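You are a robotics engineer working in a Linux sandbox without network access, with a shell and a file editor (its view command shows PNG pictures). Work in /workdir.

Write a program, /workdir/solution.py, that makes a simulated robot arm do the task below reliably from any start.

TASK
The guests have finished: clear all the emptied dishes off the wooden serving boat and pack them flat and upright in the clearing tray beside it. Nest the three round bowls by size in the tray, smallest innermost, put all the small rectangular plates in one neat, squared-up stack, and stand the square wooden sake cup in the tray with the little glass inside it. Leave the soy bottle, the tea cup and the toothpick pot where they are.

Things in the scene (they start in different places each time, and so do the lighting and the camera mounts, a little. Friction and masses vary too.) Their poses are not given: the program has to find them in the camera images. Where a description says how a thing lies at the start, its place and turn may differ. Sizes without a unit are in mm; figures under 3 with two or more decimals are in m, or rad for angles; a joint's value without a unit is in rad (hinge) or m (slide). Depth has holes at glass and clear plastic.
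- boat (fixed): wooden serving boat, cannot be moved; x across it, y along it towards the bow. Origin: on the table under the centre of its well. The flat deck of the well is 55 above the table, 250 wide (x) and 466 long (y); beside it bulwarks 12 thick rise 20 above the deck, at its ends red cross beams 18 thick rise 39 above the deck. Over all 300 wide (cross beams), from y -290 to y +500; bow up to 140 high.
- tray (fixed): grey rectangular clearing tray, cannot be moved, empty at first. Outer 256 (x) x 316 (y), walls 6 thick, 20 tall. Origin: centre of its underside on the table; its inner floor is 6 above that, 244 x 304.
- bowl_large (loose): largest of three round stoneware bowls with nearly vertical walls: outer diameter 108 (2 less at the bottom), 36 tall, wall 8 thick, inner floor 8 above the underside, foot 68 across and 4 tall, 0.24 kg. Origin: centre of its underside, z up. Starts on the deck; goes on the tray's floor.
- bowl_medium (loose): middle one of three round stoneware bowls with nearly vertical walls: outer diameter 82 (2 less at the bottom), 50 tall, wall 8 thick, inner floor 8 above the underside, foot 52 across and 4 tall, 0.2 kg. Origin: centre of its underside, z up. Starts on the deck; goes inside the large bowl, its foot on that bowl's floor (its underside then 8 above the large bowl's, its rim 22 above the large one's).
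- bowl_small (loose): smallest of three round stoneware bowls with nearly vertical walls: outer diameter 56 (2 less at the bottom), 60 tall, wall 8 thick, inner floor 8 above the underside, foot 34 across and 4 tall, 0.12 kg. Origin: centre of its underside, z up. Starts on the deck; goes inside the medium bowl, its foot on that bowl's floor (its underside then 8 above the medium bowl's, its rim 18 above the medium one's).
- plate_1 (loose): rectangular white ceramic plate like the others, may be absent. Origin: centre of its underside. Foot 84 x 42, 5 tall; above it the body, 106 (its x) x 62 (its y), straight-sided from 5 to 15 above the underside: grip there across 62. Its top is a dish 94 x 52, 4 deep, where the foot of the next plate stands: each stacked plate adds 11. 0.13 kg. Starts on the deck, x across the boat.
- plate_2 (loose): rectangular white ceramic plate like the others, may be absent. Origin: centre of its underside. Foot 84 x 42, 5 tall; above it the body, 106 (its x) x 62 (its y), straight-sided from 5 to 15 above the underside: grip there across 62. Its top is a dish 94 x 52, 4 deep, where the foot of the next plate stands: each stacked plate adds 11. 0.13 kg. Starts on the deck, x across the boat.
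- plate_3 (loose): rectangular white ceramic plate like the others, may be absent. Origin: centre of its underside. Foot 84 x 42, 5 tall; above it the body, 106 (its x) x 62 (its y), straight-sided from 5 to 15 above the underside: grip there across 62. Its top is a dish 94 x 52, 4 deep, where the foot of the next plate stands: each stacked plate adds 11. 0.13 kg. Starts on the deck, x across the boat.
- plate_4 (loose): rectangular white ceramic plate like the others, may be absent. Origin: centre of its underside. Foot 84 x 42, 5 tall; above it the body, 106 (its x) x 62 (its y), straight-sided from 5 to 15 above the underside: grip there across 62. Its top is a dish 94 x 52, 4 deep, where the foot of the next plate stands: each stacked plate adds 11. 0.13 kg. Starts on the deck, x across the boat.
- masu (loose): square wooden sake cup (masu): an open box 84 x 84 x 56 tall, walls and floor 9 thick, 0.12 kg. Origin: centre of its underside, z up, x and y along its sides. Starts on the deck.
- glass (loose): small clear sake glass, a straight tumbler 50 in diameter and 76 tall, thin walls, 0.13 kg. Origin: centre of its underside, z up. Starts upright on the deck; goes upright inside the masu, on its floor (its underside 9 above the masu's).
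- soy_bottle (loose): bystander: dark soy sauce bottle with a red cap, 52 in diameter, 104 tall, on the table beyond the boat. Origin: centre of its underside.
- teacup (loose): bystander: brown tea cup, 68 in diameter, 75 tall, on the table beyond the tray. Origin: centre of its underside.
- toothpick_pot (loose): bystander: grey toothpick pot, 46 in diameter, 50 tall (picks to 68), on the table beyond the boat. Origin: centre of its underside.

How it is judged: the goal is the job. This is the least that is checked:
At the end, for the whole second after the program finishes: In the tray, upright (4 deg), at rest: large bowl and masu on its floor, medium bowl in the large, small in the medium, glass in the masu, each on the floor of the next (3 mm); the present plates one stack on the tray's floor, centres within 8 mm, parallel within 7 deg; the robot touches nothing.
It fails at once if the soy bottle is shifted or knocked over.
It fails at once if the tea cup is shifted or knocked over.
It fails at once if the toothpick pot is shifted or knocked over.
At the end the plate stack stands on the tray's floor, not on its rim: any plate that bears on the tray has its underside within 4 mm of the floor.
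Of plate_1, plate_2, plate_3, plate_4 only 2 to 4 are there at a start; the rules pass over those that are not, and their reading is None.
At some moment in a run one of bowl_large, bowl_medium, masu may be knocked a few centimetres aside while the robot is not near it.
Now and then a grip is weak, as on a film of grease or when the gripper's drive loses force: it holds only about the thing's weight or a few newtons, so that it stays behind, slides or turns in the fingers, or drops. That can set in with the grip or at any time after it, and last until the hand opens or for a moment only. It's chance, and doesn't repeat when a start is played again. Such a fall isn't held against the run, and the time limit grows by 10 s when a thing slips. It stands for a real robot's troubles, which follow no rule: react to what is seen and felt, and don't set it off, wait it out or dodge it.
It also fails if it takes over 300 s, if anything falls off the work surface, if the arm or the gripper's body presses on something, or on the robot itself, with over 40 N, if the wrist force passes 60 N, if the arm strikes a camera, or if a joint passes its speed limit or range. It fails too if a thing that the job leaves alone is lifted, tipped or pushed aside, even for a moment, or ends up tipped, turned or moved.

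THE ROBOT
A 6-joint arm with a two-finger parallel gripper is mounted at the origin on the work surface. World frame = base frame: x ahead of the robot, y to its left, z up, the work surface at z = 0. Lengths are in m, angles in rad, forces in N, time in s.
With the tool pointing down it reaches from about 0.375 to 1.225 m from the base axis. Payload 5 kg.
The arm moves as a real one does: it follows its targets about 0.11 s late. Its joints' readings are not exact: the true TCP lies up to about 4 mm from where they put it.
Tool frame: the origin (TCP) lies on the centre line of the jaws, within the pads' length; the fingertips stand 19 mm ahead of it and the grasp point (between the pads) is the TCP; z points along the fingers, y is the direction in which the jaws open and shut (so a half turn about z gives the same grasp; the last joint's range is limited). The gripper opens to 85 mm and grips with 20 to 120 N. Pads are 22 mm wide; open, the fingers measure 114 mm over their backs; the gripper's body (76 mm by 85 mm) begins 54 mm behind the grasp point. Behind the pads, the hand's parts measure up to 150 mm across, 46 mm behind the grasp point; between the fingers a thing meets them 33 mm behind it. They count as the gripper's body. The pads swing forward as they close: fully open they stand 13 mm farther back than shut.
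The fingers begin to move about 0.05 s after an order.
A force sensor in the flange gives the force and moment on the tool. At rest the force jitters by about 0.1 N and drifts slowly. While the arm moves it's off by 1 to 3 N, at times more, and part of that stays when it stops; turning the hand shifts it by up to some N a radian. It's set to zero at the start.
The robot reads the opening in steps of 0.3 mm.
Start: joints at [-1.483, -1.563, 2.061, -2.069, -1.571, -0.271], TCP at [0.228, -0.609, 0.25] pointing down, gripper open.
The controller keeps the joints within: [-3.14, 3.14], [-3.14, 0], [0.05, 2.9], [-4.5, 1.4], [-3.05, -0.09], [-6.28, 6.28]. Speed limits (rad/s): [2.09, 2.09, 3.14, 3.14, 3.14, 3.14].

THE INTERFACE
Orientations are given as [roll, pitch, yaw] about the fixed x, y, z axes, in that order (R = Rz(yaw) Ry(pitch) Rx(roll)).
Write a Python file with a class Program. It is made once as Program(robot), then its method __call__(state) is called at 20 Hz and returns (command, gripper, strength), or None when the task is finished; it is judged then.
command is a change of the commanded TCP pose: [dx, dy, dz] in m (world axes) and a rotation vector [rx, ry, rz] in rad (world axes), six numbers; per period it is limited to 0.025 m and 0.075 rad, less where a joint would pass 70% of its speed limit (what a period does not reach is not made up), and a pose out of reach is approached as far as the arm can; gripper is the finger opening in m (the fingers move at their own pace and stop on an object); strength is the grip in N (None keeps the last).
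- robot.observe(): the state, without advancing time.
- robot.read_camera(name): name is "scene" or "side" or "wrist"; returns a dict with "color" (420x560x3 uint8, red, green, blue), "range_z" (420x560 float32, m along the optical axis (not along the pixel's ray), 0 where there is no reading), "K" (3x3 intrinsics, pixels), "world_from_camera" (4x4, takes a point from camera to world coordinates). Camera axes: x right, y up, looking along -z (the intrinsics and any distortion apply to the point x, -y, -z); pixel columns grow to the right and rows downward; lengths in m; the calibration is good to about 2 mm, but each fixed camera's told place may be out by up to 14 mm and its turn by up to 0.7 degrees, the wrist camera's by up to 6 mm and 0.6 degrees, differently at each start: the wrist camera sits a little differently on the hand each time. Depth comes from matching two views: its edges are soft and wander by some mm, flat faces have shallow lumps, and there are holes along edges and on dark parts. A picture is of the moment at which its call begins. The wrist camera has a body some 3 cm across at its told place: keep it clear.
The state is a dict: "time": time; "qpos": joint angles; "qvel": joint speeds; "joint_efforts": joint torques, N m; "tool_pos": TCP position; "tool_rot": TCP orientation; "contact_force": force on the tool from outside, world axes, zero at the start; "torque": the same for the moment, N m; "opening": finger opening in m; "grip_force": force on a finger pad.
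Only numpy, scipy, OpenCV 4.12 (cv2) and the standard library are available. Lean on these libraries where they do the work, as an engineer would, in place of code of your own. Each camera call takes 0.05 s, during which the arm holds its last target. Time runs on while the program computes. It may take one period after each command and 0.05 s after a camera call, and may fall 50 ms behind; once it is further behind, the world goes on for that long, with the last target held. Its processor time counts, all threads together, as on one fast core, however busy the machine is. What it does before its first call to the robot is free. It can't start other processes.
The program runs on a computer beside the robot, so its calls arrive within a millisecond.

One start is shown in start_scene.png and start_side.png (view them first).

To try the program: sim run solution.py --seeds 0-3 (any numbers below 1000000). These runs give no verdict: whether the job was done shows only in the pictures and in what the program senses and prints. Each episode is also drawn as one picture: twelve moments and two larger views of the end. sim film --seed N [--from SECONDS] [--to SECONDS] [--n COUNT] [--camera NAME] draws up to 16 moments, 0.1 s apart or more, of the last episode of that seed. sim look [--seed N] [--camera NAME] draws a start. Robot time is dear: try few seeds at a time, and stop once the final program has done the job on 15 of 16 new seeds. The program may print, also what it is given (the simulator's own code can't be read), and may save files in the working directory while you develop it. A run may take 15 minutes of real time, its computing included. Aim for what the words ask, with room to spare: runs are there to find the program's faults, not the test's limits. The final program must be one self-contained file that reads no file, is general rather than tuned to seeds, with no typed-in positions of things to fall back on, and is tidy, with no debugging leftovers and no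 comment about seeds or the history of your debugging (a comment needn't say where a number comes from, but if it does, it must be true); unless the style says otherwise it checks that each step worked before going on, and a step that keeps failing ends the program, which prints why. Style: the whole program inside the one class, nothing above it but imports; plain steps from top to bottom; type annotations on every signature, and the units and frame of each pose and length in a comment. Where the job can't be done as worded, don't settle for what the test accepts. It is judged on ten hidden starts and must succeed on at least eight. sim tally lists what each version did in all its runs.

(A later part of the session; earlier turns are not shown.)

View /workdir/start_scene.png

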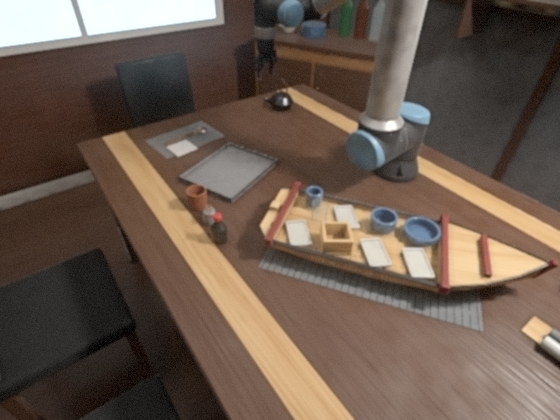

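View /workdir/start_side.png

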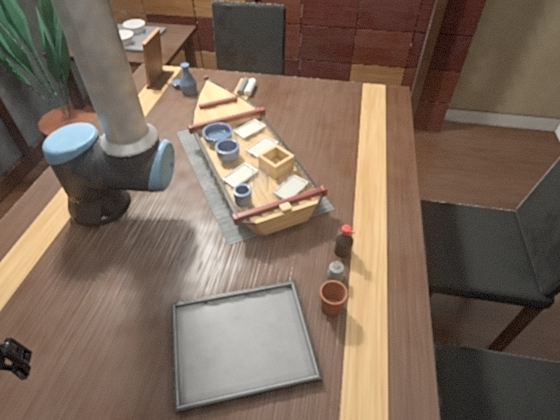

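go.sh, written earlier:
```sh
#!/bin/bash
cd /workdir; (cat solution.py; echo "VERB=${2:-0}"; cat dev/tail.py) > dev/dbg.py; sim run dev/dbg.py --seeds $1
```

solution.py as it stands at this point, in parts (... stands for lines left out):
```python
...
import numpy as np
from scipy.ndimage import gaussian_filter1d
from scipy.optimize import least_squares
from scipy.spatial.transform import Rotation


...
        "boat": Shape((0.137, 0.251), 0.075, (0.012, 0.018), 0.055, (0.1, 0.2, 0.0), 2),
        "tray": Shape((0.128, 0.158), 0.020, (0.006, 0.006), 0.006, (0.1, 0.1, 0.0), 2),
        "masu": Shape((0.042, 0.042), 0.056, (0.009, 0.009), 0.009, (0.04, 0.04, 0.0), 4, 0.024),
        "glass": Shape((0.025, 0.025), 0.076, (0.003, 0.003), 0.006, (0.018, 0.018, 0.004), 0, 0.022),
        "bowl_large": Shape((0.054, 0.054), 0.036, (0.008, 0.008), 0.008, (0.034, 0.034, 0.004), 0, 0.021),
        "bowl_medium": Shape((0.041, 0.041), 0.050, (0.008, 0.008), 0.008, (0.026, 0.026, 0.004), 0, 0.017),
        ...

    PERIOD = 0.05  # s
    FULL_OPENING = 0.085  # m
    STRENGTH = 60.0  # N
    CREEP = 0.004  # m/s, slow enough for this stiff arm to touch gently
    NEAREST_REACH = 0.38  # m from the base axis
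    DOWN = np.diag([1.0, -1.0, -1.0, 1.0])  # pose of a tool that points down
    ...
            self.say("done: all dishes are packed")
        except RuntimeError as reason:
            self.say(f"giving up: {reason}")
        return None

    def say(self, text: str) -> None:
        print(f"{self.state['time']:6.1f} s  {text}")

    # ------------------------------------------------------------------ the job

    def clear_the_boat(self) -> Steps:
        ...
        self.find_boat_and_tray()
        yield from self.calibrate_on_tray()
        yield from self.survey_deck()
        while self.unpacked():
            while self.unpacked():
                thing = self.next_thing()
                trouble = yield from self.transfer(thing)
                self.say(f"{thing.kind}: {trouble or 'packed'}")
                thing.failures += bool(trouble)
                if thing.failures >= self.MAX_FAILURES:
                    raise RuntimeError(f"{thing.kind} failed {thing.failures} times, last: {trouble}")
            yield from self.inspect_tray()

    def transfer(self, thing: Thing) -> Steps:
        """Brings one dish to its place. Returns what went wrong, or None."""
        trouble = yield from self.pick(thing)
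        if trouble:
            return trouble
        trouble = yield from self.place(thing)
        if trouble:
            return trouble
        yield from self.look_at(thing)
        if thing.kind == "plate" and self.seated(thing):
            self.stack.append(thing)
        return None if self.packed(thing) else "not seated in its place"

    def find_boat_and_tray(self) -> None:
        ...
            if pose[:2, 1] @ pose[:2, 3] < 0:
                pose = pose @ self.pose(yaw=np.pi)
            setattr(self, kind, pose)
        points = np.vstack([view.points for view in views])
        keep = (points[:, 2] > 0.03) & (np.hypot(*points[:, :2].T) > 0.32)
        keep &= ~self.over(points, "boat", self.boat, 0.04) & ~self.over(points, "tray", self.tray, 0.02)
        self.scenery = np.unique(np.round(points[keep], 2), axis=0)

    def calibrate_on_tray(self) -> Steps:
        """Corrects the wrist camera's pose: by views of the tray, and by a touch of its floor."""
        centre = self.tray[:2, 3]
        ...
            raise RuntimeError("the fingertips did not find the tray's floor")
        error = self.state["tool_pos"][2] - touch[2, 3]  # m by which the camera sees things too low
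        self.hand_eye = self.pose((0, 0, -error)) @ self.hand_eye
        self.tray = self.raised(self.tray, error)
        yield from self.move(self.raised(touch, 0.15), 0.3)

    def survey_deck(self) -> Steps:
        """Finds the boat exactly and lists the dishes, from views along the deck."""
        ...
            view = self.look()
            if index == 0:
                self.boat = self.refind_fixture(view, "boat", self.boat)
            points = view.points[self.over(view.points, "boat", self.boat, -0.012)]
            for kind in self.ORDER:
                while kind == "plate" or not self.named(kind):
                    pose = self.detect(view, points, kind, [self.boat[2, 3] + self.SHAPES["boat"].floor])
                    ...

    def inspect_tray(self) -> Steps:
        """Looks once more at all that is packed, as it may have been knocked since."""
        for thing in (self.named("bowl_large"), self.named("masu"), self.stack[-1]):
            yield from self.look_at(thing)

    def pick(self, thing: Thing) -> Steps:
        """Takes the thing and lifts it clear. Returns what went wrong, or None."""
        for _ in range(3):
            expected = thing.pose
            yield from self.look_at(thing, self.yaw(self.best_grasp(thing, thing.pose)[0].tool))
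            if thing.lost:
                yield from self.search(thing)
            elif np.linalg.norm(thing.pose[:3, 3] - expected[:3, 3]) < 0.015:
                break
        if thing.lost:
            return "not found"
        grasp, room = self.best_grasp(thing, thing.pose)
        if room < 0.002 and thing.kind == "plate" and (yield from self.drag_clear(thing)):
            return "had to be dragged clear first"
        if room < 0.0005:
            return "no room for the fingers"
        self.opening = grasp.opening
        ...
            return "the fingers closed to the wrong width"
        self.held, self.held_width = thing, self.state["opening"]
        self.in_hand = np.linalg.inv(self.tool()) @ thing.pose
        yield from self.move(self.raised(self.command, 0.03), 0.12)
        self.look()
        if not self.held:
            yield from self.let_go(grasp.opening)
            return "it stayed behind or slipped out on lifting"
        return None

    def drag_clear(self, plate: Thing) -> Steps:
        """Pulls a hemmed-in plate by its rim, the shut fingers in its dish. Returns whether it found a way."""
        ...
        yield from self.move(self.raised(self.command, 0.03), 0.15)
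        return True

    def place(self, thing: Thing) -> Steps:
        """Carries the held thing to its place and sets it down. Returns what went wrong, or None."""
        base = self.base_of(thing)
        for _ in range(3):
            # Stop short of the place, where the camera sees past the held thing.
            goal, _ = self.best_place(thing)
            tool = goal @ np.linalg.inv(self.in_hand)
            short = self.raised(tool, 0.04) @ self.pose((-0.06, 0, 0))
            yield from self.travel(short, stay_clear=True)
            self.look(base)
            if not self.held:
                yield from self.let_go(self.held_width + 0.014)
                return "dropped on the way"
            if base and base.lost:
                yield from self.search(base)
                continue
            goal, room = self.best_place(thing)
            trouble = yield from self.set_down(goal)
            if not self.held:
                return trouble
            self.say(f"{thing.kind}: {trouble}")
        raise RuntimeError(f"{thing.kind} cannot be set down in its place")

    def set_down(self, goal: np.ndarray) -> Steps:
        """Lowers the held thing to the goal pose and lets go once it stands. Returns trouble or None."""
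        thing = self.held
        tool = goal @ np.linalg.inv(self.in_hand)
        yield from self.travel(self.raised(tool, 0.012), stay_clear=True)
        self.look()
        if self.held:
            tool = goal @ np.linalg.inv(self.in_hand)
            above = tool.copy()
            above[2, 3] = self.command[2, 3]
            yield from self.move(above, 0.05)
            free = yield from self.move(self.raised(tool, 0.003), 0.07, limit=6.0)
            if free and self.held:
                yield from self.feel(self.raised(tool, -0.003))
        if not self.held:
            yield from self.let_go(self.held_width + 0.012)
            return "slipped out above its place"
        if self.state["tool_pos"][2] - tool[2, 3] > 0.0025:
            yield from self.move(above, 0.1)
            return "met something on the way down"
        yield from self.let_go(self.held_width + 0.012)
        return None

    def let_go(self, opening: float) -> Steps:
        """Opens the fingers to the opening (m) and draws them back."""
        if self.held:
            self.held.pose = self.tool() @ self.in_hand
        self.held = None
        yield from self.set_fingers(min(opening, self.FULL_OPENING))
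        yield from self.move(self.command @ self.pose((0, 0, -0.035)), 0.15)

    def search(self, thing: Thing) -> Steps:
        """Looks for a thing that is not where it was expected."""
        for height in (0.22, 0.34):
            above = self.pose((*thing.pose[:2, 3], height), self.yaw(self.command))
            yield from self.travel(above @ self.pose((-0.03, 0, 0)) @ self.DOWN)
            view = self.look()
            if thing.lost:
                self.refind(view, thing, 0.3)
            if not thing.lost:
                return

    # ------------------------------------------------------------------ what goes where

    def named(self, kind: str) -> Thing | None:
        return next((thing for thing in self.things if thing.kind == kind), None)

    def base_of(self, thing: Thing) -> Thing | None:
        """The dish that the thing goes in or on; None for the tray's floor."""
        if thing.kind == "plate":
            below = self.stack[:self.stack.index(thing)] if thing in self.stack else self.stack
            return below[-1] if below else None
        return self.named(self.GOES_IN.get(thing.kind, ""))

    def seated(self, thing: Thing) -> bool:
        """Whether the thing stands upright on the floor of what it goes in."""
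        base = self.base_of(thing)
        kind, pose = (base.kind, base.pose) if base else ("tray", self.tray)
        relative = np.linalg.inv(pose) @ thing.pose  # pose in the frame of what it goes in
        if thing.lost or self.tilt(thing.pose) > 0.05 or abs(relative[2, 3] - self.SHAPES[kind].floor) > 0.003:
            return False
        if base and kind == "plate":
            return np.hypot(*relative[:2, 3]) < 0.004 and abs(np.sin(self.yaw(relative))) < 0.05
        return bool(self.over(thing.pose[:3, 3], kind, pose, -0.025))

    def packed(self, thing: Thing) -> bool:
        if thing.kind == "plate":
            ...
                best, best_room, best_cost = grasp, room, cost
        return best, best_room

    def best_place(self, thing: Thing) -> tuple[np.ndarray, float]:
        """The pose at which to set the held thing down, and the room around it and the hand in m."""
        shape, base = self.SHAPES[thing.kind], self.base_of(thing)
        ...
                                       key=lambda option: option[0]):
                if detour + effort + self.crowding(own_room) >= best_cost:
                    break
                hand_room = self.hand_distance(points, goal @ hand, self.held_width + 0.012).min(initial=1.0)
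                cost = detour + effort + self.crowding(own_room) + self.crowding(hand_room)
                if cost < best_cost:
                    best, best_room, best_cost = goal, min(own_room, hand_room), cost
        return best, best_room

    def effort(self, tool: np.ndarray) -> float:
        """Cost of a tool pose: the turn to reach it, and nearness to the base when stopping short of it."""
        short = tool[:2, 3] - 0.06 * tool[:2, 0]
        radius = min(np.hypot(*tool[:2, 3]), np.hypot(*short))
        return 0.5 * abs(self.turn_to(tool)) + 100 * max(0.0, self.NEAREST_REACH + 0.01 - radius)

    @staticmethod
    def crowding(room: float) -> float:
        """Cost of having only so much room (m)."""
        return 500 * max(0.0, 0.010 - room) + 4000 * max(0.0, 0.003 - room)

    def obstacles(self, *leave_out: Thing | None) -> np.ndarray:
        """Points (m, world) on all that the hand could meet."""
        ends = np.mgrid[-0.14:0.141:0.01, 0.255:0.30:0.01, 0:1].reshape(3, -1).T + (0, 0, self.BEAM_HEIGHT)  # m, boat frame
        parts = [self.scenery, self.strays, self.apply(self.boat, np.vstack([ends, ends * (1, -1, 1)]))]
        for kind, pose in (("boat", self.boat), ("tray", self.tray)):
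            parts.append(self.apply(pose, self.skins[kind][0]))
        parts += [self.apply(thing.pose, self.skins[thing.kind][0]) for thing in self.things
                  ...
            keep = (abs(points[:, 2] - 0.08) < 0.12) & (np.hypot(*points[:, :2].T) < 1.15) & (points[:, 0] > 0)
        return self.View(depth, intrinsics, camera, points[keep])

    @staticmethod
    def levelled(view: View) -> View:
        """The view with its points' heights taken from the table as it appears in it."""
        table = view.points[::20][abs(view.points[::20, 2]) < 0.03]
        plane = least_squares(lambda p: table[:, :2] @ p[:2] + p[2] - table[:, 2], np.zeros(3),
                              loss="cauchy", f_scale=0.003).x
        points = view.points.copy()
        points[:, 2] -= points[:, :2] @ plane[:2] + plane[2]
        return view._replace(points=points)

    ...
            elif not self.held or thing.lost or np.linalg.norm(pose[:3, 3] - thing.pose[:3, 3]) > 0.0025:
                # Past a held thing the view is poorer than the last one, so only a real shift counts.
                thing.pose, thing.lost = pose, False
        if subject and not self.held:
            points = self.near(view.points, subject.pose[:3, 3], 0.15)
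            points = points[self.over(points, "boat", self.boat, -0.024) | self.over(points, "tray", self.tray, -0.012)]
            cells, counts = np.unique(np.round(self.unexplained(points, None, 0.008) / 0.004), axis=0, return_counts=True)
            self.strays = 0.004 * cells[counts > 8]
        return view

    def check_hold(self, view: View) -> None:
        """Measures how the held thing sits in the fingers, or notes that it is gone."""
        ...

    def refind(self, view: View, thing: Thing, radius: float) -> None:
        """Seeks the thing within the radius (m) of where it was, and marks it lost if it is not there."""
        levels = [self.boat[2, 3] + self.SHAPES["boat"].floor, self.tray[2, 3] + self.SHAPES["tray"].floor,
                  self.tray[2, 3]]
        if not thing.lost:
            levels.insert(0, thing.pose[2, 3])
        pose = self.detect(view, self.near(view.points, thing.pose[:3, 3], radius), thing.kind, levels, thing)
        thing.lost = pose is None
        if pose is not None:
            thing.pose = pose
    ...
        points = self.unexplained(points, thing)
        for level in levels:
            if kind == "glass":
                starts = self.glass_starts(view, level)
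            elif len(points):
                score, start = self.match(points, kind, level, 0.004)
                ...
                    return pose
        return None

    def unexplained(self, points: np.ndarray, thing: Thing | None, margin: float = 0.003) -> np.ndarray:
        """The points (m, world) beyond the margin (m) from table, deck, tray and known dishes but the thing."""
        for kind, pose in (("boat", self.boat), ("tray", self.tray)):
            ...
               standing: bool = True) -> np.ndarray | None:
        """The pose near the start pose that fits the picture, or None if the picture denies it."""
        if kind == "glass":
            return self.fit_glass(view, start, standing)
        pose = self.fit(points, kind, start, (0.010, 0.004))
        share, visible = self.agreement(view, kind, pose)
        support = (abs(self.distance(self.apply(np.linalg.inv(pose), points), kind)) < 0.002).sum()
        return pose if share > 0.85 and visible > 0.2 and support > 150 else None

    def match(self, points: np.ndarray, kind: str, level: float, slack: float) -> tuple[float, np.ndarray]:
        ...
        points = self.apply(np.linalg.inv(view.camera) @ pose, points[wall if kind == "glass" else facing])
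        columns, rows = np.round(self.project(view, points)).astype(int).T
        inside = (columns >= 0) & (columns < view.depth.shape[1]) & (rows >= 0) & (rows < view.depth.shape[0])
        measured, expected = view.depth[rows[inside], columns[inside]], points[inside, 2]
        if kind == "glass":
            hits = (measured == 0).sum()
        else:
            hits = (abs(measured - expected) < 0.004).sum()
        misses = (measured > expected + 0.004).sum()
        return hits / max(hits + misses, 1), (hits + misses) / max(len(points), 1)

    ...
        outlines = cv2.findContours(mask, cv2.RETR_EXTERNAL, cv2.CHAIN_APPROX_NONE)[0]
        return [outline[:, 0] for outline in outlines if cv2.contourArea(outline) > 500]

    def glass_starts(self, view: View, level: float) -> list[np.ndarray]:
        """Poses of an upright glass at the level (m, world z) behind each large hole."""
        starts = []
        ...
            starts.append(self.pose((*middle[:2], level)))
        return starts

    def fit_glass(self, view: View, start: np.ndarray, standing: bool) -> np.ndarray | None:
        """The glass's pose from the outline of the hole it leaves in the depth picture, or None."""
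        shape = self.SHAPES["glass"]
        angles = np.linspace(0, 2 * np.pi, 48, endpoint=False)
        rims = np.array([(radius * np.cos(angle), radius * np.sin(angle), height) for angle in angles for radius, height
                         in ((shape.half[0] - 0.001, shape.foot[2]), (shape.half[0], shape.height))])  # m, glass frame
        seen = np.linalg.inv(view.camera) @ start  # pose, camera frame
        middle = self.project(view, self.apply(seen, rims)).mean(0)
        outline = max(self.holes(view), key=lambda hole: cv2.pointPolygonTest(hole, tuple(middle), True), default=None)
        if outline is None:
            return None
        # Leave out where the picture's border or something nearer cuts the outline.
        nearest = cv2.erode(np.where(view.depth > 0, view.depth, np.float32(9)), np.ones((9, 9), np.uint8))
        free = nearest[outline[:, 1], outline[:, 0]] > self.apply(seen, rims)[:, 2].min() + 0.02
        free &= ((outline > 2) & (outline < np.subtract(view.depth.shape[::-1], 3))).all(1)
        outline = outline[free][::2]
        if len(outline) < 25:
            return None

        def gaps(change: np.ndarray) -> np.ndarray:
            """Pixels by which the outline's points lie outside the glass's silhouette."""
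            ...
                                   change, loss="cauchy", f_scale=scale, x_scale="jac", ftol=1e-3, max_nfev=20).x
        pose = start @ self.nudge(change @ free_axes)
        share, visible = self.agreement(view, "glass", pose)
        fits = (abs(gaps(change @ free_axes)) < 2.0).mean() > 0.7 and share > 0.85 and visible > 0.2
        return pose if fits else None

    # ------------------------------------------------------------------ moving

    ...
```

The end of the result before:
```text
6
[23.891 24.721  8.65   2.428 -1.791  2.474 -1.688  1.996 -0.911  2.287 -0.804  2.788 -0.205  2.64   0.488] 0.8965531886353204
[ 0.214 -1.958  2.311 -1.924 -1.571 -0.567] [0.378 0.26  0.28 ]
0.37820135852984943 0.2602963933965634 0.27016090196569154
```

```bash
cd /workdir; python3 - <<'E'
exec(open('dev/ed.py').read())
rep("((shape.half[0] - 0.001, shape.foot[2]), (shape.half[0], shape.height))","((shape.half[0] - 0.0013, shape.floor), (shape.half[0] - 0.0004, shape.height))")
rep("(0.003, 0.003), 0.006, (0.018","(0.003, 0.003), 0.007, (0.018")
rep('''        measured, expected = view.depth[rows[inside], columns[inside]], points[inside, 2]
        if kind == "glass":
            hits = (measured == 0).sum()
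        else:
            hits = (abs(measured - expected) < 0.004).sum()
''','''        depth = cv2.erode(view.depth, np.ones((7, 7), np.uint8)) if kind == "glass" else view.depth
        measured, expected = depth[rows[inside], columns[inside]], points[inside, 2]
        hits = (measured == 0 if kind == "glass" else abs(measured - expected) < 0.004).sum()
''')
rep("share > 0.85 and visible > 0.2 and support > 150","share > 0.85 and visible > 0.12 and support > 150")
rep("from scipy.spatial.transform","from scipy.spatial import cKDTree\nfrom scipy.spatial.transform")

# scenery from wrist views too
between('''        points = np.vstack([view.points for view in views])''','''    def calibrate_on_tray''','''        for view in views:
            self.note_scenery(view, 0.03, 0.04)

    def note_scenery(self, view: View, height: float, margin: float) -> None:
        """Remembers what stands over the height (m, world z) and beyond the margin (m) of boat and tray."""
        points = view.points[(view.points[:, 2] > height) & (np.hypot(*view.points[:, :2].T) > 0.32)]
        points = points[~self.over(points, "boat", self.boat, margin) & ~self.over(points, "tray", self.tray, margin + 0.005)]
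        self.scenery = np.vstack([self.scenery, self.thinned(points, 2)])

''')
rep('''        self.tray = self.raised(self.tray, error)
        yield from self.move(self.raised(touch, 0.15), 0.3)
''','''        self.tray = self.raised(self.tray, error)
        yield from self.move(self.raised(touch, 0.10), 0.3)
''')
rep('''            points = view.points[self.over(view.points, "boat", self.boat, -0.012)]
''','''            self.note_scenery(view, 0.015, 0.0)
            points = view.points[self.over(view.points, "boat", self.boat, -0.012)]
''')
rep('''        ends = np.mgrid[-0.14:0.141:0.01, 0.255:0.30:0.01, 0:1].reshape(3, -1).T + (0, 0, self.BEAM_HEIGHT)  # m, boat frame
        parts = [self.scenery, self.strays, self.apply(self.boat, np.vstack([ends, ends * (1, -1, 1)]))]
''','''        parts = [self.scenery, self.strays]
''')
rep('''        if subject and not self.held:
            points = self.near(view.points, subject.pose[:3, 3], 0.15)
            points = points[self.over(points, "boat", self.boat, -0.024) | self.over(points, "tray", self.tray, -0.012)]
            cells, counts = np.unique(np.round(self.unexplained(points, None, 0.008) / 0.004), axis=0, return_counts=True)
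            self.strays = 0.004 * cells[counts > 8]
        return view
''','''        points = view.points[::2]
        points = points[self.over(points, "boat", self.boat, -0.024) | self.over(points, "tray", self.tray, -0.012)]
        self.strays = self.thinned(self.unexplained(points, None, 0.008), 8) if self.things else points[:0]
        return view
''')
rep('''    @staticmethod
    def height_map''','''    @staticmethod
    def thinned(points: np.ndarray, count: int) -> np.ndarray:
        """The centres (m) of the 5 mm cubes that hold at least the count of points."""
        cells = np.round(points / 0.005).astype(int)
        _, first, counts = np.unique(cells @ (1, 1000, 1000000), return_index=True, return_counts=True)
        return 0.005 * cells[first[counts >= count]]

    @staticmethod
    def height_map''')

# placing
between('''    def place(self, thing''','''    def let_go''','''    def place(self, thing: Thing) -> Steps:
        """Carries the held thing to its place and sets it down. Returns what went wrong, or None."""
        base = self.base_of(thing)
        for _ in range(2):
            # Stop short of the place, where the camera sees past the held thing.
            tool = self.best_place(thing)[0] @ np.linalg.inv(self.in_hand)
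            yield from self.travel(self.raised(tool, 0.04) @ self.pose((-0.06, 0, 0)), stay_clear=True)
            self.look(base)
            if self.held and base and base.lost:
                yield from self.search(base)
            if not self.held:
                yield from self.let_go()
                return "dropped on the way"
            goal, room = self.best_place(thing)
            if room < 0.002 or (base and not self.packed(base)):
                break
            trouble = yield from self.set_down(goal)
            if not self.held:
                return trouble
            self.say(f"{thing.kind}: {trouble}")
        yield from self.put_aside(thing)
        yield from self.inspect_tray()
        return "its place was not free"

    def put_aside(self, thing: Thing) -> Steps:
        """Sets the held thing down on a free spot of the deck or the tray."""
        spots = []
        for kind, pose in (("boat", self.boat), ("tray", self.tray)):
            shape = self.SHAPES[kind]
            for x, y in product(*(np.arange(0.06 - half, half - 0.05, 0.03) for half in shape.half)):
                spot = self.upright(pose @ self.pose((x, y, shape.floor)))
                spots.append((spot, 5 * np.linalg.norm(spot[:2, 3] - self.command[:2, 3]) + 5 * (kind == "tray")))
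        goal, room = self.best_spot(thing, spots, None)
        if room > 0.002:
            yield from self.set_down(goal)
        if self.held:
            raise RuntimeError(f"there is nowhere to put {thing.kind} down")

    def set_down(self, goal: np.ndarray) -> Steps:
        """Lowers the held thing to the goal pose and lets go once it stands. Returns trouble or None."""
        doubt = 0.008 if self.held.kind == "glass" else 0.003  # m, in its height in the hand
        yield from self.travel(self.raised(goal @ np.linalg.inv(self.in_hand), 0.012), stay_clear=True)
        self.look()
        tool = goal @ np.linalg.inv(self.in_hand)
        above = self.raised(tool, self.command[2, 3] - tool[2, 3])
        if self.held:
            yield from self.move(above, 0.05)
        if self.held and (yield from self.move(self.raised(tool, doubt), 0.07, limit=6.0)) and self.held:
            yield from self.feel(self.raised(tool, -doubt))
        if not self.held:
            yield from self.let_go()
            return "slipped out above its place"
        if self.state["tool_pos"][2] - tool[2, 3] > doubt:
            yield from self.move(above, 0.1)
            return "met something on the way down"
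        self.held.pose, self.held = goal, None
        yield from self.let_go()
        return None

    def slide_home(self, vessel: Thing) -> Steps:
        """Slides a knocked vessel back to its slot, by the innermost dish in it. Returns trouble or None."""
        nest = [vessel]
        while inner := next((thing for thing in self.things if self.base_of(thing) is nest[-1] and self.packed(thing)), None):
            nest.append(inner)
        trouble = yield from self.take(nest[-1])
        if trouble:
            return trouble
        # Each dish crosses the gap to the next before it pushes it along.
        gaps = [self.SHAPES[outer.kind].half[0] - self.SHAPES[outer.kind].wall[0] - self.SHAPES[inner.kind].half[0]
                for outer, inner in zip(nest, nest[1:])]  # m
        slot = self.slot(vessel)[:3, 3]
        way = (slot - vessel.pose[:3, 3]) * (1, 1, 0)
        way /= np.linalg.norm(way)
        shift = (slot - nest[-1].pose[:3, 3]) * (1, 1, 0) + sum(gaps) * way + (0, 0, 0.002)
        start = self.command
        yield from self.move(self.raised(start, 0.002), 0.02)
        yield from self.move(self.pose(shift) @ start, 0.04, limit=10.0)
        yield from self.move(self.pose(-sum(gaps[-1:]) * way) @ self.command, 0.02, limit=10.0)
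        yield from self.feel(self.raised(self.command, -0.003))
        for thing in nest:
            thing.pose = self.pose((self.command[:3, 3] - start[:3, 3]) * (1, 1, 0)) @ thing.pose
        self.held = None
        yield from self.let_go()
        for thing in reversed(nest):
            yield from self.look_at(thing)
        return "still off its slot" if self.off_slot(vessel) else None

''')
between('''    def let_go''','''    def search''','''    def let_go(self) -> Steps:
        """Opens the fingers a little wider than what they held and draws them back."""
        yield from self.set_fingers(self.held_width + self.RELEASE)
        yield from self.move(self.command @ self.pose((0, 0, -0.035)), 0.15)

''')
rep("self.held_width + 0.012).min","self.held_width + self.RELEASE).min")
rep("    STRENGTH = 60.0  # N\n","    RELEASE = 0.012  # m by which the fingers open to let go\n    STRENGTH = 60.0  # N\n")
rep('''        """Takes the thing and lifts it clear. Returns what went wrong, or None."""
''','''        """Takes the thing and lifts it clear. Returns what went wrong, or None."""
        trouble = yield from self.take(thing)
        if trouble:
            return trouble
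        yield from self.move(self.raised(self.command, 0.03), 0.12)
        self.look()
        if not self.held:
            yield from self.let_go()
            return "it stayed behind or slipped out on lifting"
        return None

    def take(self, thing: Thing) -> Steps:
        """Measures the thing and closes the fingers on it. Returns what went wrong, or None."""
''')
rep('''        yield from self.move(self.raised(self.command, 0.03), 0.12)
        self.look()
        if not self.held:
            yield from self.let_go(grasp.opening)
            return "it stayed behind or slipped out on lifting"
        return None
''','''        return None
''')
between('''    def best_place(''','''    def effort(''','''    def slot(self, thing: Thing) -> np.ndarray:
        """The pose on the tray's floor that is meant for the thing."""
        return self.upright(self.tray @ self.pose((*self.SLOTS[thing.kind], self.SHAPES["tray"].floor)))

    def off_slot(self, vessel: Thing) -> bool:
        """Whether the vessel stands in the tray, but so far from its slot as to be in the way."""
        return self.packed(vessel) and np.linalg.norm(vessel.pose[:2, 3] - self.slot(vessel)[:2, 3]) > 0.025

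    def best_place(self, thing: Thing) -> tuple[np.ndarray, float]:
        """The pose in which to pack the held thing, and the room around it and the hand in m."""
        base = self.base_of(thing)
        if base:
            spots = [(self.upright(self.raised(base.pose, self.SHAPES[base.kind].floor)), 0.0)]
        else:
            spots = [(self.slot(thing) @ self.pose((x, y, 0)), 200 * np.hypot(x, y))
                     for x, y in product(np.linspace(-0.014, 0.014, 5), repeat=2)]
        return self.best_spot(thing, spots, base)

    def best_spot(self, thing: Thing, spots: list[tuple[np.ndarray, float]], base: Thing | None) -> tuple[np.ndarray, float]:
        """Of the spots (pose, cost) and the held thing's turns on them, the best pose and its room in m."""
        shape, obstacles = self.SHAPES[thing.kind], self.obstacles(thing, base)
        hand = np.linalg.inv(self.in_hand)  # pose of the tool, frame of the thing
        turns = [self.pose(yaw=yaw) for yaw in np.linspace(0, 2 * np.pi, shape.turns or 24, endpoint=False)]
        best, best_room, best_cost = None, 0.0, np.inf
        for spot, detour in sorted(spots, key=lambda spot: spot[1]):
            if detour >= best_cost:
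                break
            points = self.near(obstacles, spot[:3, 3], 0.14)
            points = points[points[:, 2] > spot[2, 3] + 0.007]
            local = self.apply(np.linalg.inv(spot), points)
            own_room = 1.0 if base else self.outline(local, shape.half, shape.turns).min(initial=1.0)
            for effort, goal in sorted(((self.effort(spot @ turn @ hand), spot @ turn) for turn in turns),
                                       key=lambda option: option[0]):
                if detour + effort + self.crowding(own_room) >= best_cost:
                    break
                hand_room = self.hand_distance(points, goal @ hand, self.held_width + self.RELEASE).min(initial=1.0)
                cost = detour + effort + self.crowding(own_room) + self.crowding(hand_room)
                if cost < best_cost:
                    best, best_room, best_cost = goal, min(own_room, hand_room), cost
        return best, best_room

''')
between('''        while self.unpacked():
            while''','''    def transfer''','''        while self.unpacked():
            knocked = [thing for thing in (self.named("masu"), self.named("bowl_large")) if self.off_slot(thing)]
            if knocked:
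                thing = knocked[0]
                trouble = yield from self.slide_home(thing)
                self.say(f"{thing.kind}: {trouble or 'slid back to its slot'}")
            else:
                thing = self.next_thing()
                trouble = yield from self.transfer(thing)
                self.say(f"{thing.kind}: {trouble or 'packed'}")
            thing.failures += bool(trouble)
            if thing.failures >= self.MAX_FAILURES:
                raise RuntimeError(f"{thing.kind} failed {thing.failures} times, last: {trouble}")
            if not self.unpacked():
                yield from self.inspect_tray()

''')
between('''        for thing in (self.named("bowl_large"), self.named("masu"), self.stack''','''    def pick''','''        for thing in [thing for thing in self.things if self.packed(thing) and thing not in self.stack[:-1]]:
            yield from self.look_at(thing)

''')
between('''    def search(''','''    # ---------''','''    def search(self, thing: Thing) -> Steps:
        """Looks from ever higher up for a thing that is not where it was expected."""
        for height, turn in ((0.20, 0.0), (0.30, np.pi / 2), (0.45, np.pi / 2)):
            above = self.pose((*thing.pose[:2, 3], height), self.yaw(self.command) + turn)
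            yield from self.travel(above @ self.pose((-0.03, 0, 0)) @ self.DOWN, stay_clear=True)
            view = self.look()
            if thing.lost:
                self.refind(view, thing, 0.5)
            if thing.lost and (pose := self.detect_fallen(view, thing)) is not None:
                thing.pose, thing.lost = pose, False
            if not thing.lost:
                return

''')
rep('''    def unexplained(''','''    def detect_fallen(self, view: View, thing: Thing) -> np.ndarray | None:
        """The pose of a dish that may lean, lie on its side or be upside down; None if it is not in view."""
        kind, shape = thing.kind, self.SHAPES[thing.kind]
        spins = (0.0, 0.8, 1.6, 2.4) if kind == "plate" else (0.0, 0.8) if kind == "masu" else (0.0,)
        leans = [(0.0, 0.0), (0.0, np.pi), *product(np.arange(6) * np.pi / 3, (0.5, 1.57)[:1 if kind == "plate" else 2])]
        turns = [self.pose(yaw=heading) @ self.nudge(np.array([0, 0, 0, 0, lean, 0])) @ self.pose(yaw=spin)
                 for (heading, lean), spin in product(leans, spins)]
        if kind == "glass":
            return self.detect_fallen_glass(view, turns)
        for blob in self.blobs(view, thing):
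            blob = blob[::len(blob) // 400 + 1]
            fits = []
            for turn in turns:
                skin, normals = self.apply(turn, self.skins[kind][0]), self.skins[kind][1] @ turn[:3, :3].T
                top = skin[normals[:, 2] > 0.3]
                start = self.pose((*(blob.mean(0) - top.mean(0))[:2], blob[:, 2].max() - top[:, 2].max())) @ turn
                pose = self.fit(blob, kind, start, (0.03,))
                gaps = abs(self.distance(self.apply(np.linalg.inv(pose), blob), kind))
                fits.append(((gaps < 0.002).mean() * self.agreement(view, kind, pose)[0], pose))
            for score, start in sorted(fits, key=lambda fit: -fit[0])[:3]:
                points = self.unexplained(self.near(view.points, start[:3, 3], 0.1), thing)
                if score > 0.4 and (pose := self.refine(view, points, kind, start)) is not None:
                    return pose
        return None

    def detect_fallen_glass(self, view: View, turns: list[np.ndarray]) -> np.ndarray | None:
        """The glass's pose that best explains a large hole, starting from each of the turns."""
        shape, fits = self.SHAPES["glass"], []
        for outline in self.holes(view):
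            around = self.surroundings(view, outline)
            middle = self.glass_start(view, outline, around)
            for turn in turns:
                start = self.pose((*middle[:2, 3], around + shape.half[0])) @ turn @ self.pose((0, 0, -shape.height / 2))
                fits.append(self.fit_glass(view, start, False))
        return min(fits, key=lambda fit: fit[1], default=(None, 0.0))[0]

    @staticmethod
    def surroundings(view: View, outline: np.ndarray) -> float:
        """The height (m, world z) of the surface around a hole's outline (pixels)."""
        ring = np.clip(outline.mean(0) + 1.15 * (outline - outline.mean(0)), 0, np.subtract(view.depth.shape[::-1], 1)).astype(int)
        rays = np.linalg.solve(view.intrinsics, np.c_[ring, np.ones(len(ring))].T).T
        ranges = view.depth[ring[:, 1], ring[:, 0]]
        heights = (rays * ranges[:, None]) @ view.camera[2, :3] + view.camera[2, 3]
        return max(0.0, np.percentile(heights, 30))

    def blobs(self, view: View, thing: Thing) -> list[np.ndarray]:
        """Clumps of points (m, world) that nothing known explains, the two nearest to the thing."""
        points = self.unexplained(self.near(view.points, thing.pose[:3, 3], 0.4), thing, 0.005)
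        for kind, pose in (("boat", self.boat), ("tray", self.tray)):
            points = points[self.distance(self.apply(np.linalg.inv(pose), points), kind) > 0.005]
        points = points[np.isinf(cKDTree(self.scenery).query(points, distance_upper_bound=0.007)[0])]
        if len(points) < 300:
            return []
        cells = ((points[:, :2] - points[:, :2].min(0)) / 0.004).astype(int)
        counts = np.zeros(cells.max(0) + 1)
        np.add.at(counts, tuple(cells.T), 1)
        filled = cv2.morphologyEx((counts > 2).astype(np.uint8), cv2.MORPH_CLOSE, np.ones((3, 3), np.uint8))
        labels = cv2.connectedComponents(filled)[1][tuple(cells.T)]
        blobs = [points[labels == label] for label in range(1, labels.max() + 1)]
        blobs = [blob for blob in blobs if len(blob) > 300 and np.ptp(blob[:, :2], axis=0).min() > 0.03]
        return sorted(blobs, key=lambda blob: np.linalg.norm(blob.mean(0)[:2] - thing.pose[:2, 3]))[:2]

    def unexplained(''')
rep("starts = self.glass_starts(view, level)","starts = [self.glass_start(view, outline, level) for outline in self.holes(view)]")
between('''    def glass_starts''','''    def fit_glass''','''    def glass_start(self, view: View, outline: np.ndarray, level: float) -> np.ndarray:
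        """The pose of an upright glass at the level (m, world z) behind a hole's outline (pixels)."""
        ray = view.camera[:3, :3] @ np.linalg.solve(view.intrinsics, [*outline.mean(0), 1.0])
        middle = view.camera[:3, 3] + ray * (level + self.SHAPES["glass"].height / 2 - view.camera[2, 3]) / ray[2]
        return self.pose((*middle[:2], level))

''')
rep('''standing: bool) -> np.ndarray | None:
        """The glass's pose from the outline of the hole it leaves in the depth picture, or None."""''','''standing: bool) -> tuple[np.ndarray | None, float]:
        """The glass's pose from the hole it leaves in the depth picture (or None), and the misfit in pixels."""''')
rep('''        if outline is None:
            return None
''','''        if outline is None:
            return None, np.inf
''')
rep('''        if len(outline) < 25:
            return None
''','''        if len(outline) < 25:
            return None, np.inf
''')
rep('''        fits = (abs(gaps(change @ free_axes)) < 2.0).mean() > 0.7 and share > 0.85 and visible > 0.2
        return pose if fits else None
''','''        misfit = np.minimum(abs(gaps(change @ free_axes)), 3.0)
        fits = (misfit < 2.0).mean() > 0.7 and share > 0.85 and visible > 0.2
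        return (pose, misfit.mean()) if fits else (None, np.inf)
''')
rep("return self.fit_glass(view, start, standing)","return self.fit_glass(view, start, standing and self.tilt(start) < 0.05)[0]")
rep('''        levels = [self.boat[2, 3] + self.SHAPES["boat"].floor, self.tray[2, 3] + self.SHAPES["tray"].floor,
                  self.tray[2, 3]]
        if not thing.lost:
            levels.insert(0, thing.pose[2, 3])
        pose = self.detect(view, self.near(view.points, thing.pose[:3, 3], radius), thing.kind, levels, thing)
''','''        floor = self.tray[2, 3] + self.SHAPES["tray"].floor
        levels = [self.boat[2, 3] + self.SHAPES["boat"].floor, floor]
        if base := self.base_of(thing):
            levels.append(base.pose[2, 3] + self.SHAPES[base.kind].floor)
        levels.sort(key=lambda level: abs(level - thing.pose[2, 3]))
        pose = self.detect(view, self.near(view.points, thing.pose[:3, 3], radius), thing.kind, levels, thing)
''')
save()
E
time dev/go.sh 3-10
```

```text
seed 3: ran (186.28 s, 5.18 s of it while the program computed)
  peaks (forces smoothed over 0.04 s; joint_speed as a share of its limit): {'wrist_N': 18.0, 'joint_speed': 0.5}
  printed:
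    ID 5737
      13.7 s  hand_eye [-0.6  -0.84  2.11 -0.27  0.05 -0.  ] tray 573.9 -237.9 -0.5 -71.6 0.4
      21.6 s  on the deck: masu, glass, bowl_large, bowl_medium, bowl_small, plate, plate, plate, plate
      41.2 s     hold[14] glass d=[ 2.7  0.2 -2. ] tilt 0.6 w 48.4 F 62 
      43.8 s     look[15] masu* moved [-25.3  78.9   0.5] lost=False now 644.9 -193.8 6.3 18.4 0.5
      62.4 s  masu: slid back to its slot
     109.6 s     look[37] plate moved [ -0.3  -0.6 -16.7] lost=False now 543.7 273.4 55.0 65.2 0.5
     111.1 s  plate: it stayed behind or slipped out on lifting
     115.3 s     look[39] plate moved [ -0.2  -0.3 -16.8] lost=False now 543.1 273.5 55.0 65.3 0.5
     116.9 s  plate: it stayed behind or slipped out on lifting
     145.8 s     room plate 3.1 strays 0
     145.8 s     room plate 3.1 strays 0
     148.4 s     room plate 3.7 strays 0
     162.1 s     room plate 3.3 strays 0
     162.1 s     room plate 3.3 strays 0
     164.9 s     room plate 2.8 strays 0
     184.9 s  done: all dishes are packed
    masu 63.9 80.1 7.1 93.2 0.1 | glass 64.7 80.1 16.3 74.9 0.4 | large -55.8 80.6 6.1 135.0 0.1 | edium -57.4 80.5 14.2 75.0 0.1 | small -58.2 80.5 22.1 75.0 0.1 | plate -0.8 -80.0 6.5 -179.7 0.1 | plate -3.9 -79.0 39.5 -179.0 0.1 | plate -2.8 -79.3 28.5 -179.2 0.2 | plate -2.1 -79.6 17.5 -179.5 0.0
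    weak at [(109.0, 22), (114.7, 22)]
seed 4: ran (139.65 s, 3.65 s of it while the program computed)
  peaks (forces smoothed over 0.04 s; joint_speed as a share of its limit): {'wrist_N': 14.84, 'joint_speed': 0.5}
  printed:
    ID 2453
      12.4 s  hand_eye [-1.88 -0.48 -2.08 -0.14  0.09 -0.  ] tray 541.7 -422.8 -0.3 -69.7 0.4
      19.7 s  on the deck: masu, glass, bowl_large, bowl_medium, bowl_small, plate, plate
      21.8 s     look[8] masu* moved [ 3.9 -0.6  0.8] lost=False now 658.9 153.0 54.1 82.5 0.3
      58.3 s     hold[19] bowl_large d=[ 0.1 -2.5  2.6] tilt 1.6 w 8.7 F 56 
      74.8 s     hold[24] bowl_medium d=[ 0.4 -2.4  2.1] tilt 1.4 w 6.8 F 55 
     114.8 s     room plate 3.5 strays 0
     114.8 s     room plate 3.5 strays 0
     138.3 s  done: all dishes are packed
    masu 64.6 81.6 6.1 179.7 0.1 | glass 64.8 80.7 15.2 74.6 0.4 | large -54.8 81.2 5.0 75.0 0.2 | edium -56.7 81.0 13.1 75.0 0.1 | small -57.7 81.2 21.0 75.0 0.2 | plate -0.4 -79.8 5.7 179.9 0.2 | plate -0.8 -79.7 16.7 179.8 0.1
    weak at []
seed 5: ran (158.26 s, 4.86 s of it while the program computed)
  peaks (forces smoothed over 0.04 s; joint_speed as a share of its limit): {'wrist_N': 18.64, 'joint_speed': 0.53}
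  printed:
    ID 7315
      12.1 s  hand_eye [-4.03 -1.95 -3.21  0.07 -0.1  -0.  ] tray 371.8 -311.9 -0.6 -72.5 0.5
      20.0 s  on the deck: masu, glass, bowl_large, bowl_medium, bowl_small, plate, plate, plate, plate
      39.4 s     hold[14] glass d=[ 2.6  0.  -1.6] tilt 0.9 w 47.6 F 62 
     119.9 s     room plate 3.5 strays 0
     119.9 s     room plate 3.5 strays 0
     122.4 s     room plate 2.3 strays 0
     156.9 s  done: all dishes are packed
    masu 63.4 79.5 6.2 90.4 0.2 | glass 64.8 78.6 15.6 75.6 0.5 | large -56.5 79.1 5.3 30.0 0.2 | edium -56.1 79.6 13.3 75.0 0.2 | small -56.8 79.5 21.2 75.0 0.0 | plate -1.2 -80.6 17.2 179.1 0.1 | plate -1.8 -80.5 28.3 178.6 0.1 | plate -2.1 -80.7 39.2 177.8 0.1 | plate -0.6 -80.4 6.2 179.2 0.2
    weak at []
seed 6: ran (164.27 s, 4.47 s of it while the program computed)
  peaks (forces smoothed over 0.04 s; joint_speed as a share of its limit): {'wrist_N': 17.89, 'joint_speed': 0.49}
  printed:
    ID 0711
      13.8 s  hand_eye [-0.24 -2.32  4.45 -0.19  0.06 -0.  ] tray 483.7 -410.6 -0.4 -67.5 0.4
      21.3 s  on the deck: masu, glass, bowl_large, bowl_medium, bowl_small, plate, plate, plate
      22.7 s     look[8] bowl_large moved [13.  45.8 -0.9] lost=False now 494.3 242.5 53.6 0.0 0.5
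      22.7 s     look[8] bowl_medium moved [ 0.4 26.5 -1.3] lost=False now 487.4 357.3 53.6 -0.0 0.5
     130.6 s     room plate 2.7 strays 0
     130.6 s     room plate 2.7 strays 0
     133.5 s     room plate 1.7 strays 0
     141.2 s  plate: had to be dragged clear first
     162.9 s  done: all dishes are packed
    masu 64.6 80.1 6.7 90.4 0.1 | glass 65.6 78.9 15.4 75.0 0.4 | large -55.1 80.2 5.8 105.0 0.1 | edium -56.0 80.4 14.0 60.0 0.1 | small -56.5 80.4 21.8 60.0 0.1 | plate -1.9 -79.1 17.6 179.7 0.1 | plate -2.8 -78.9 28.6 178.7 0.1 | plate -0.7 -79.5 6.5 179.8 0.1
    weak at []
seed 7: ran (164.93 s, 4.93 s of it while the program computed)
  peaks (forces smoothed over 0.04 s; joint_speed as a share of its limit): {'wrist_N': 15.89, 'joint_speed': 0.49}
  printed:
    ID 9273
      13.1 s  hand_eye [-0.29  1.38  1.61  0.11  0.25  0.  ] tray 435.3 -380.8 -0.4 -59.5 0.4
      21.1 s  on the deck: masu, glass, bowl_large, bowl_medium, bowl_small, plate, plate, plate, plate
      67.5 s     look[23] bowl_medium* moved [-22.1 -12.8   0.2] lost=False now 540.9 231.6 54.7 -0.0 0.4
      94.6 s     room plate 3.5 strays 0
      94.6 s     room plate 3.5 strays 0
      96.5 s     room plate 3.1 strays 0
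     140.4 s     room plate 3.7 strays 0
     140.4 s     room plate 3.7 strays 0
     143.3 s     room plate 2.8 strays 0
     163.6 s  done: all dishes are packed
    masu 64.5 80.2 6.5 89.9 0.2 | glass 64.8 78.9 15.4 60.2 0.4 | large -55.4 80.4 5.6 90.0 0.1 | edium -56.7 80.1 13.7 60.0 0.1 | small -57.8 80.9 21.6 60.0 0.2 | plate -3.2 -78.1 39.7 177.2 0.1 | plate -0.7 -79.2 6.6 179.7 0.1 | plate -2.5 -78.6 28.6 178.3 0.1 | plate -1.8 -79.0 17.6 179.1 0.1
    weak at [(85.8, 30)]
seed 8: ran (136.73 s, 3.88 s of it while the program computed)
  peaks (forces smoothed over 0.04 s; joint_speed as a share of its limit): {'wrist_N': 19.34, 'joint_speed': 0.5}
  printed:
    ID 5075
      13.3 s  hand_eye [ 1.37  1.63  1.61  0.32 -0.02  0.  ] tray 490.6 -318.1 -0.5 -67.2 0.4
      20.3 s     look[7] masu moved [15.8 28.  -1. ] lost=False now 344.4 342.9 55.0 71.7 0.4
      20.3 s  on the deck: masu, glass, bowl_large, bowl_medium, bowl_small, plate, plate
      25.5 s     hold[9] masu d=[-1.   1.8  3.9] tilt 0.7 w 7.6 F 64 
      56.5 s     hold[19] bowl_large d=[2.4 2.4 1.3] tilt 1.5 w 7.6 F 57 
      84.7 s     look[29] bowl_small moved [  1.5  -0.3 -21.4] lost=False now 619.5 128.3 54.5 0.0 0.4
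      86.2 s  bowl_small: it stayed behind or slipped out on lifting
     135.4 s  done: all dishes are packed
    masu 64.5 80.5 6.0 -179.1 0.2 | glass 66.2 78.9 15.7 60.3 0.4 | large -57.4 78.7 5.1 -30.0 0.1 | edium -56.8 79.9 13.2 60.0 0.2 | small -57.4 79.5 21.1 60.0 0.1 | plate -1.2 -80.6 16.9 179.9 0.2 | plate -0.5 -80.3 5.8 179.9 0.2
    weak at [(24.8, 28), (84.0, 22)]
seed 9: ran (132.81 s, 3.76 s of it while the program computed)
  peaks (forces smoothed over 0.04 s; joint_speed as a share of its limit): {'wrist_N': 17.7, 'joint_speed': 0.47}
  printed:
    ID 9816
      13.6 s  hand_eye [-0.62 -2.6   2.55  0.12 -0.45 -0.  ] tray 469.2 -232.2 -0.6 -58.2 0.4
      20.8 s  on the deck: masu, glass, bowl_large, bowl_medium, bowl_small, plate, plate
      51.0 s     look[17] masu moved [-13.   11.3   0.2] lost=False now 559.3 -234.0 5.6 31.9 0.3
      51.0 s     look[17] glass* moved [-13.    9.3   0. ] lost=False now 559.3 -236.0 14.4 1.6 0.0
      56.6 s     hold[19] bowl_large d=[ 2.2 -2.3  1.6] tilt 1.8 w 6.8 F 58 
      83.0 s     look[28] bowl_small* moved [4.1 0.8 0.8] lost=False now 543.2 126.6 54.4 0.0 0.6
     131.5 s  done: all dishes are packed
    masu 49.9 75.4 6.4 89.4 0.2 | glass 50.2 75.0 15.1 59.8 0.4 | large -54.8 80.8 5.5 135.0 0.2 | edium -55.6 81.2 13.7 60.0 0.3 | small -56.1 81.2 21.6 60.0 0.1 | plate -0.6 -79.6 6.4 -179.5 0.1 | plate -1.4 -79.4 17.4 -179.4 0.0
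    weak at []
seed 10: ran (134.66 s, 3.76 s of it while the program computed)
  peaks (forces smoothed over 0.04 s; joint_speed as a share of its limit): {'wrist_N': 17.47, 'joint_speed': 0.51}
  printed:
    ID 0215
      11.9 s  hand_eye [ 3.57  3.47 -3.36 -0.28 -0.09  0.  ] tray 413.8 -356.9 -0.5 -59.3 0.4
      19.2 s     look[7] masu moved [11.1 -2.6 -0.8] lost=False now 565.2 264.0 53.2 48.7 0.4
      19.2 s     look[7] bowl_medium moved [43.2 -9.1 -1. ] lost=False now 512.5 337.4 53.6 0.0 0.6
      19.2 s  on the deck: masu, glass, bowl_large, bowl_medium, bowl_small, plate, plate
     109.7 s     room plate 3.6 strays 0
     109.7 s     room plate 3.6 strays 0
     112.7 s     room plate 2.7 strays 0
     133.3 s  done: all dishes are packed
    masu 64.6 81.0 6.8 90.4 0.1 | glass 64.8 78.7 15.6 60.1 0.4 | large -55.6 80.4 6.0 120.0 0.1 | edium -56.6 80.9 14.1 60.0 0.2 | small -57.3 80.7 22.0 60.0 0.1 | plate -2.0 -78.8 17.9 179.7 0.2 | plate -1.0 -79.5 6.9 179.9 0.1
    weak at []
seed 3 drawn, picture: /workdir/pics/film_18_3.png
seed 4 drawn, picture: /workdir/pics/film_18_4.png
seed 5 drawn, picture: /workdir/pics/film_18_5.png
seed 6 drawn, picture: /workdir/pics/film_18_6.png
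seed 7 drawn, picture: /workdir/pics/film_18_7.png
seed 8 drawn, picture: /workdir/pics/film_18_8.png
seed 9 drawn, picture: /workdir/pics/film_18_9.png
seed 10 drawn, picture: /workdir/pics/film_18_10.png
8 run

real	4m6.026s
user	0m0.027s
sys	0m0.016s
```

View /workdir/pics/film_18_3.png

```bash
cd /workdir; cat > dev/tr.py <<'E'
import pickle,numpy as np,sys
np.set_printoptions(precision=1,suppress=True,linewidth=160)
T=pickle.load(open(f'/workdir/data/{sys.argv[1]}/trace.pkl','rb'))['trace'];T[:,1:4]*=1000;T[:,10]*=1000
a,b=map(float,sys.argv[2:4]);print(T[(T[:,0]>a)&(T[:,0]<b)][::int(sys.argv[4]) if len(sys.argv)>4 else 1,[0,1,2,3,6,10,11,12]])
E
python3 dev/tr.py 9273 85.2 87 2; python3 dev/tr.py 5075 24.5 25.6 2;  python3 dev/tr.py 5737 108.7 109.6 2
```

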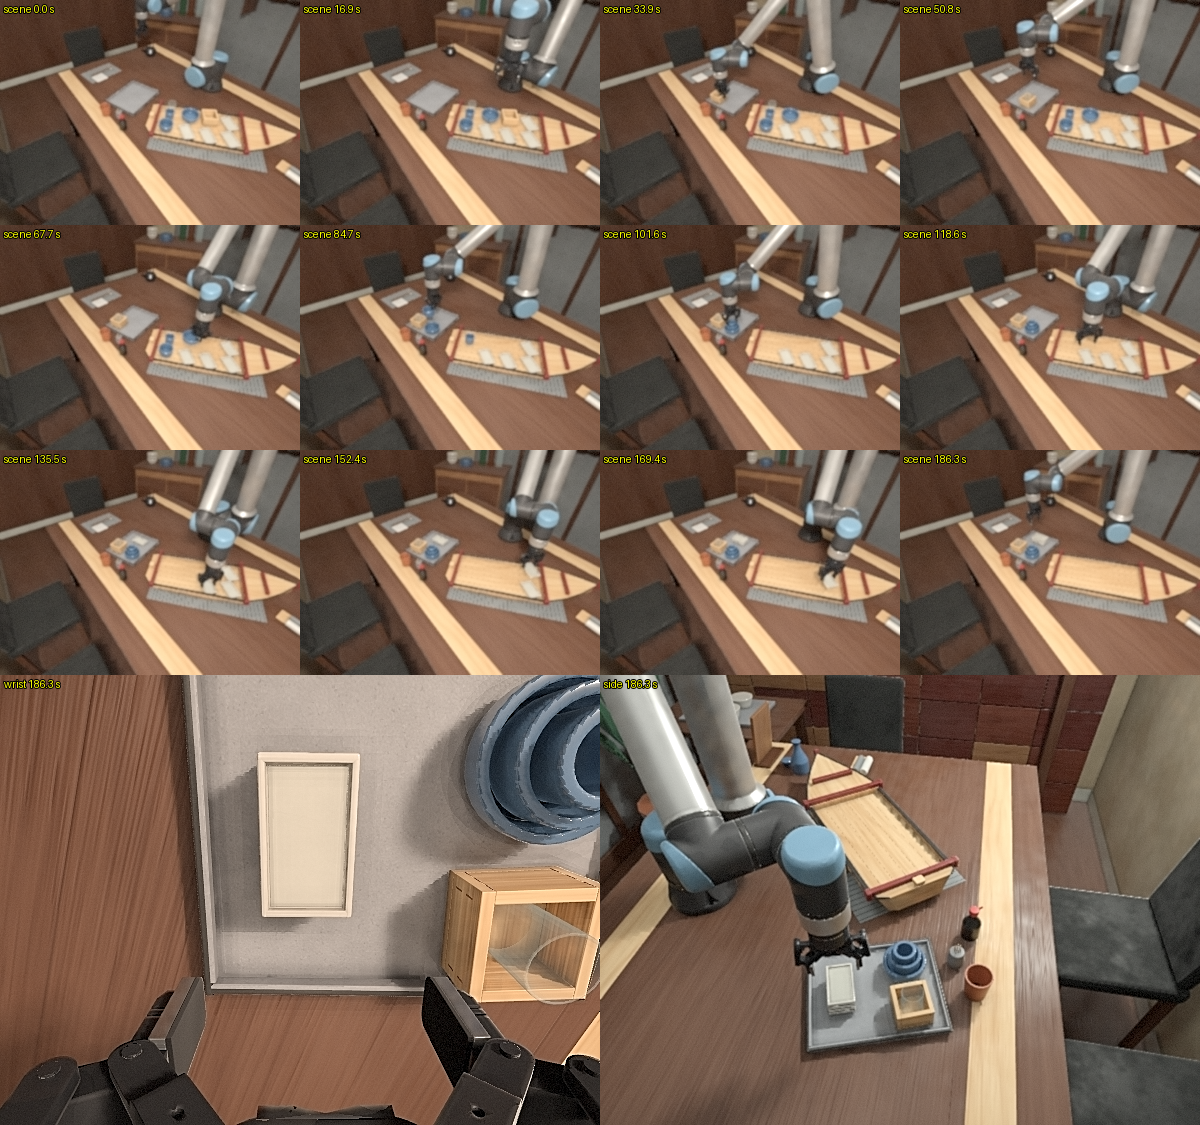

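```text
[[  85.2  516.3  -27.6  116.    18.3   54.1   59.5    0. ]
 [  85.3  516.3  -27.6  116.1   14.6   54.1   60.1    0. ]
 [  85.4  516.3  -27.6  116.2   13.8   54.1   60.3    1. ]
 [  85.5  515.9  -27.4  116.9   -1.3   54.1   63.1    1. ]
 [  85.6  515.6  -27.3  122.6   -1.6   54.1   63.2    1. ]
 [  85.7  515.8  -27.4  132.9   -0.3   54.1   63.2    1. ]
 [  85.8  516.   -27.4  141.7   -1.1   55.2   29.9    1. ]
 [  85.9  516.   -27.4  145.    -1.2   55.5   23.1    1. ]
 [  86.   515.9  -27.4  145.5   -1.8   55.5   22.8    1. ]
 [  86.1  515.8  -27.4  145.5   -1.7   55.5   22.8    1. ]
 [  86.3  515.8  -27.4  145.5   -2.    55.5   22.8    1. ]
 [  86.4  515.8  -27.4  145.8   -2.    55.5   22.8    1. ]
 [  86.5  515.7  -27.5  147.5   -2.4   55.5   22.8    1. ]
 [  86.6  514.9  -32.7  151.4   -1.7   55.5   22.8    1. ]
 [  86.7  512.5  -46.5  155.6   -3.5   55.5   22.8    1. ]
 [  86.8  510.   -61.8  166.    -0.7   55.5   22.8    1. ]
 [  86.9  506.8  -82.8  172.9   -0.    55.5   22.8    1. ]
 [  87.   502.7 -106.6  174.2    0.    55.5   22.8    1. ]]
[[ 24.5 379.5 331.3 105.8   1.4  12.8   0.8   0. ]
 [ 24.6 380.7 331.1 106.5   3.7   7.6  62.9   0. ]
 [ 24.7 380.7 331.1 106.5   3.9   7.6  62.9   1. ]
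 [ 24.8 380.5 331.1 106.7   1.6   8.4  27.5   1. ]
 [ 24.9 379.8 331.2 109.3  -2.3   9.2   8.7   1. ]
 [ 25.  379.6 331.  117.8  -4.6   7.6  63.6   1. ]
 [ 25.1 379.6 331.2 128.2  -2.1   7.6  63.7   1. ]
 [ 25.2 379.7 331.3 134.2  -1.3   7.6  63.7   1. ]
 [ 25.3 379.6 331.2 135.6  -2.5   7.6  63.7   1. ]
 [ 25.4 379.6 331.2 135.7  -2.9   7.6  63.7   1. ]]
[[108.7 544.8 274.2  74.7   9.7  60.1  63.1   0. ]
 [108.8 544.8 274.3  74.8  10.1  60.1  63.3   0. ]
 [108.9 544.8 274.3  74.7   4.6  60.1  65.6   1. ]
 [109.  544.3 274.1  75.4  -1.9  61.7   6.9   1. ]
 [109.1 544.2 274.1  81.3  -0.9  61.7   3.6   1. ]
 [109.2 544.4 274.2  91.7  -0.3  50.6   0.    1. ]
 [109.3 544.7 274.3  99.9   0.5  35.1   0.    0. ]
 [109.4 544.6 274.2 101.9  -0.4  19.3   0.    0. ]
 [109.5 544.5 274.2 102.1  -0.9   3.3   0.    0. ]]
```

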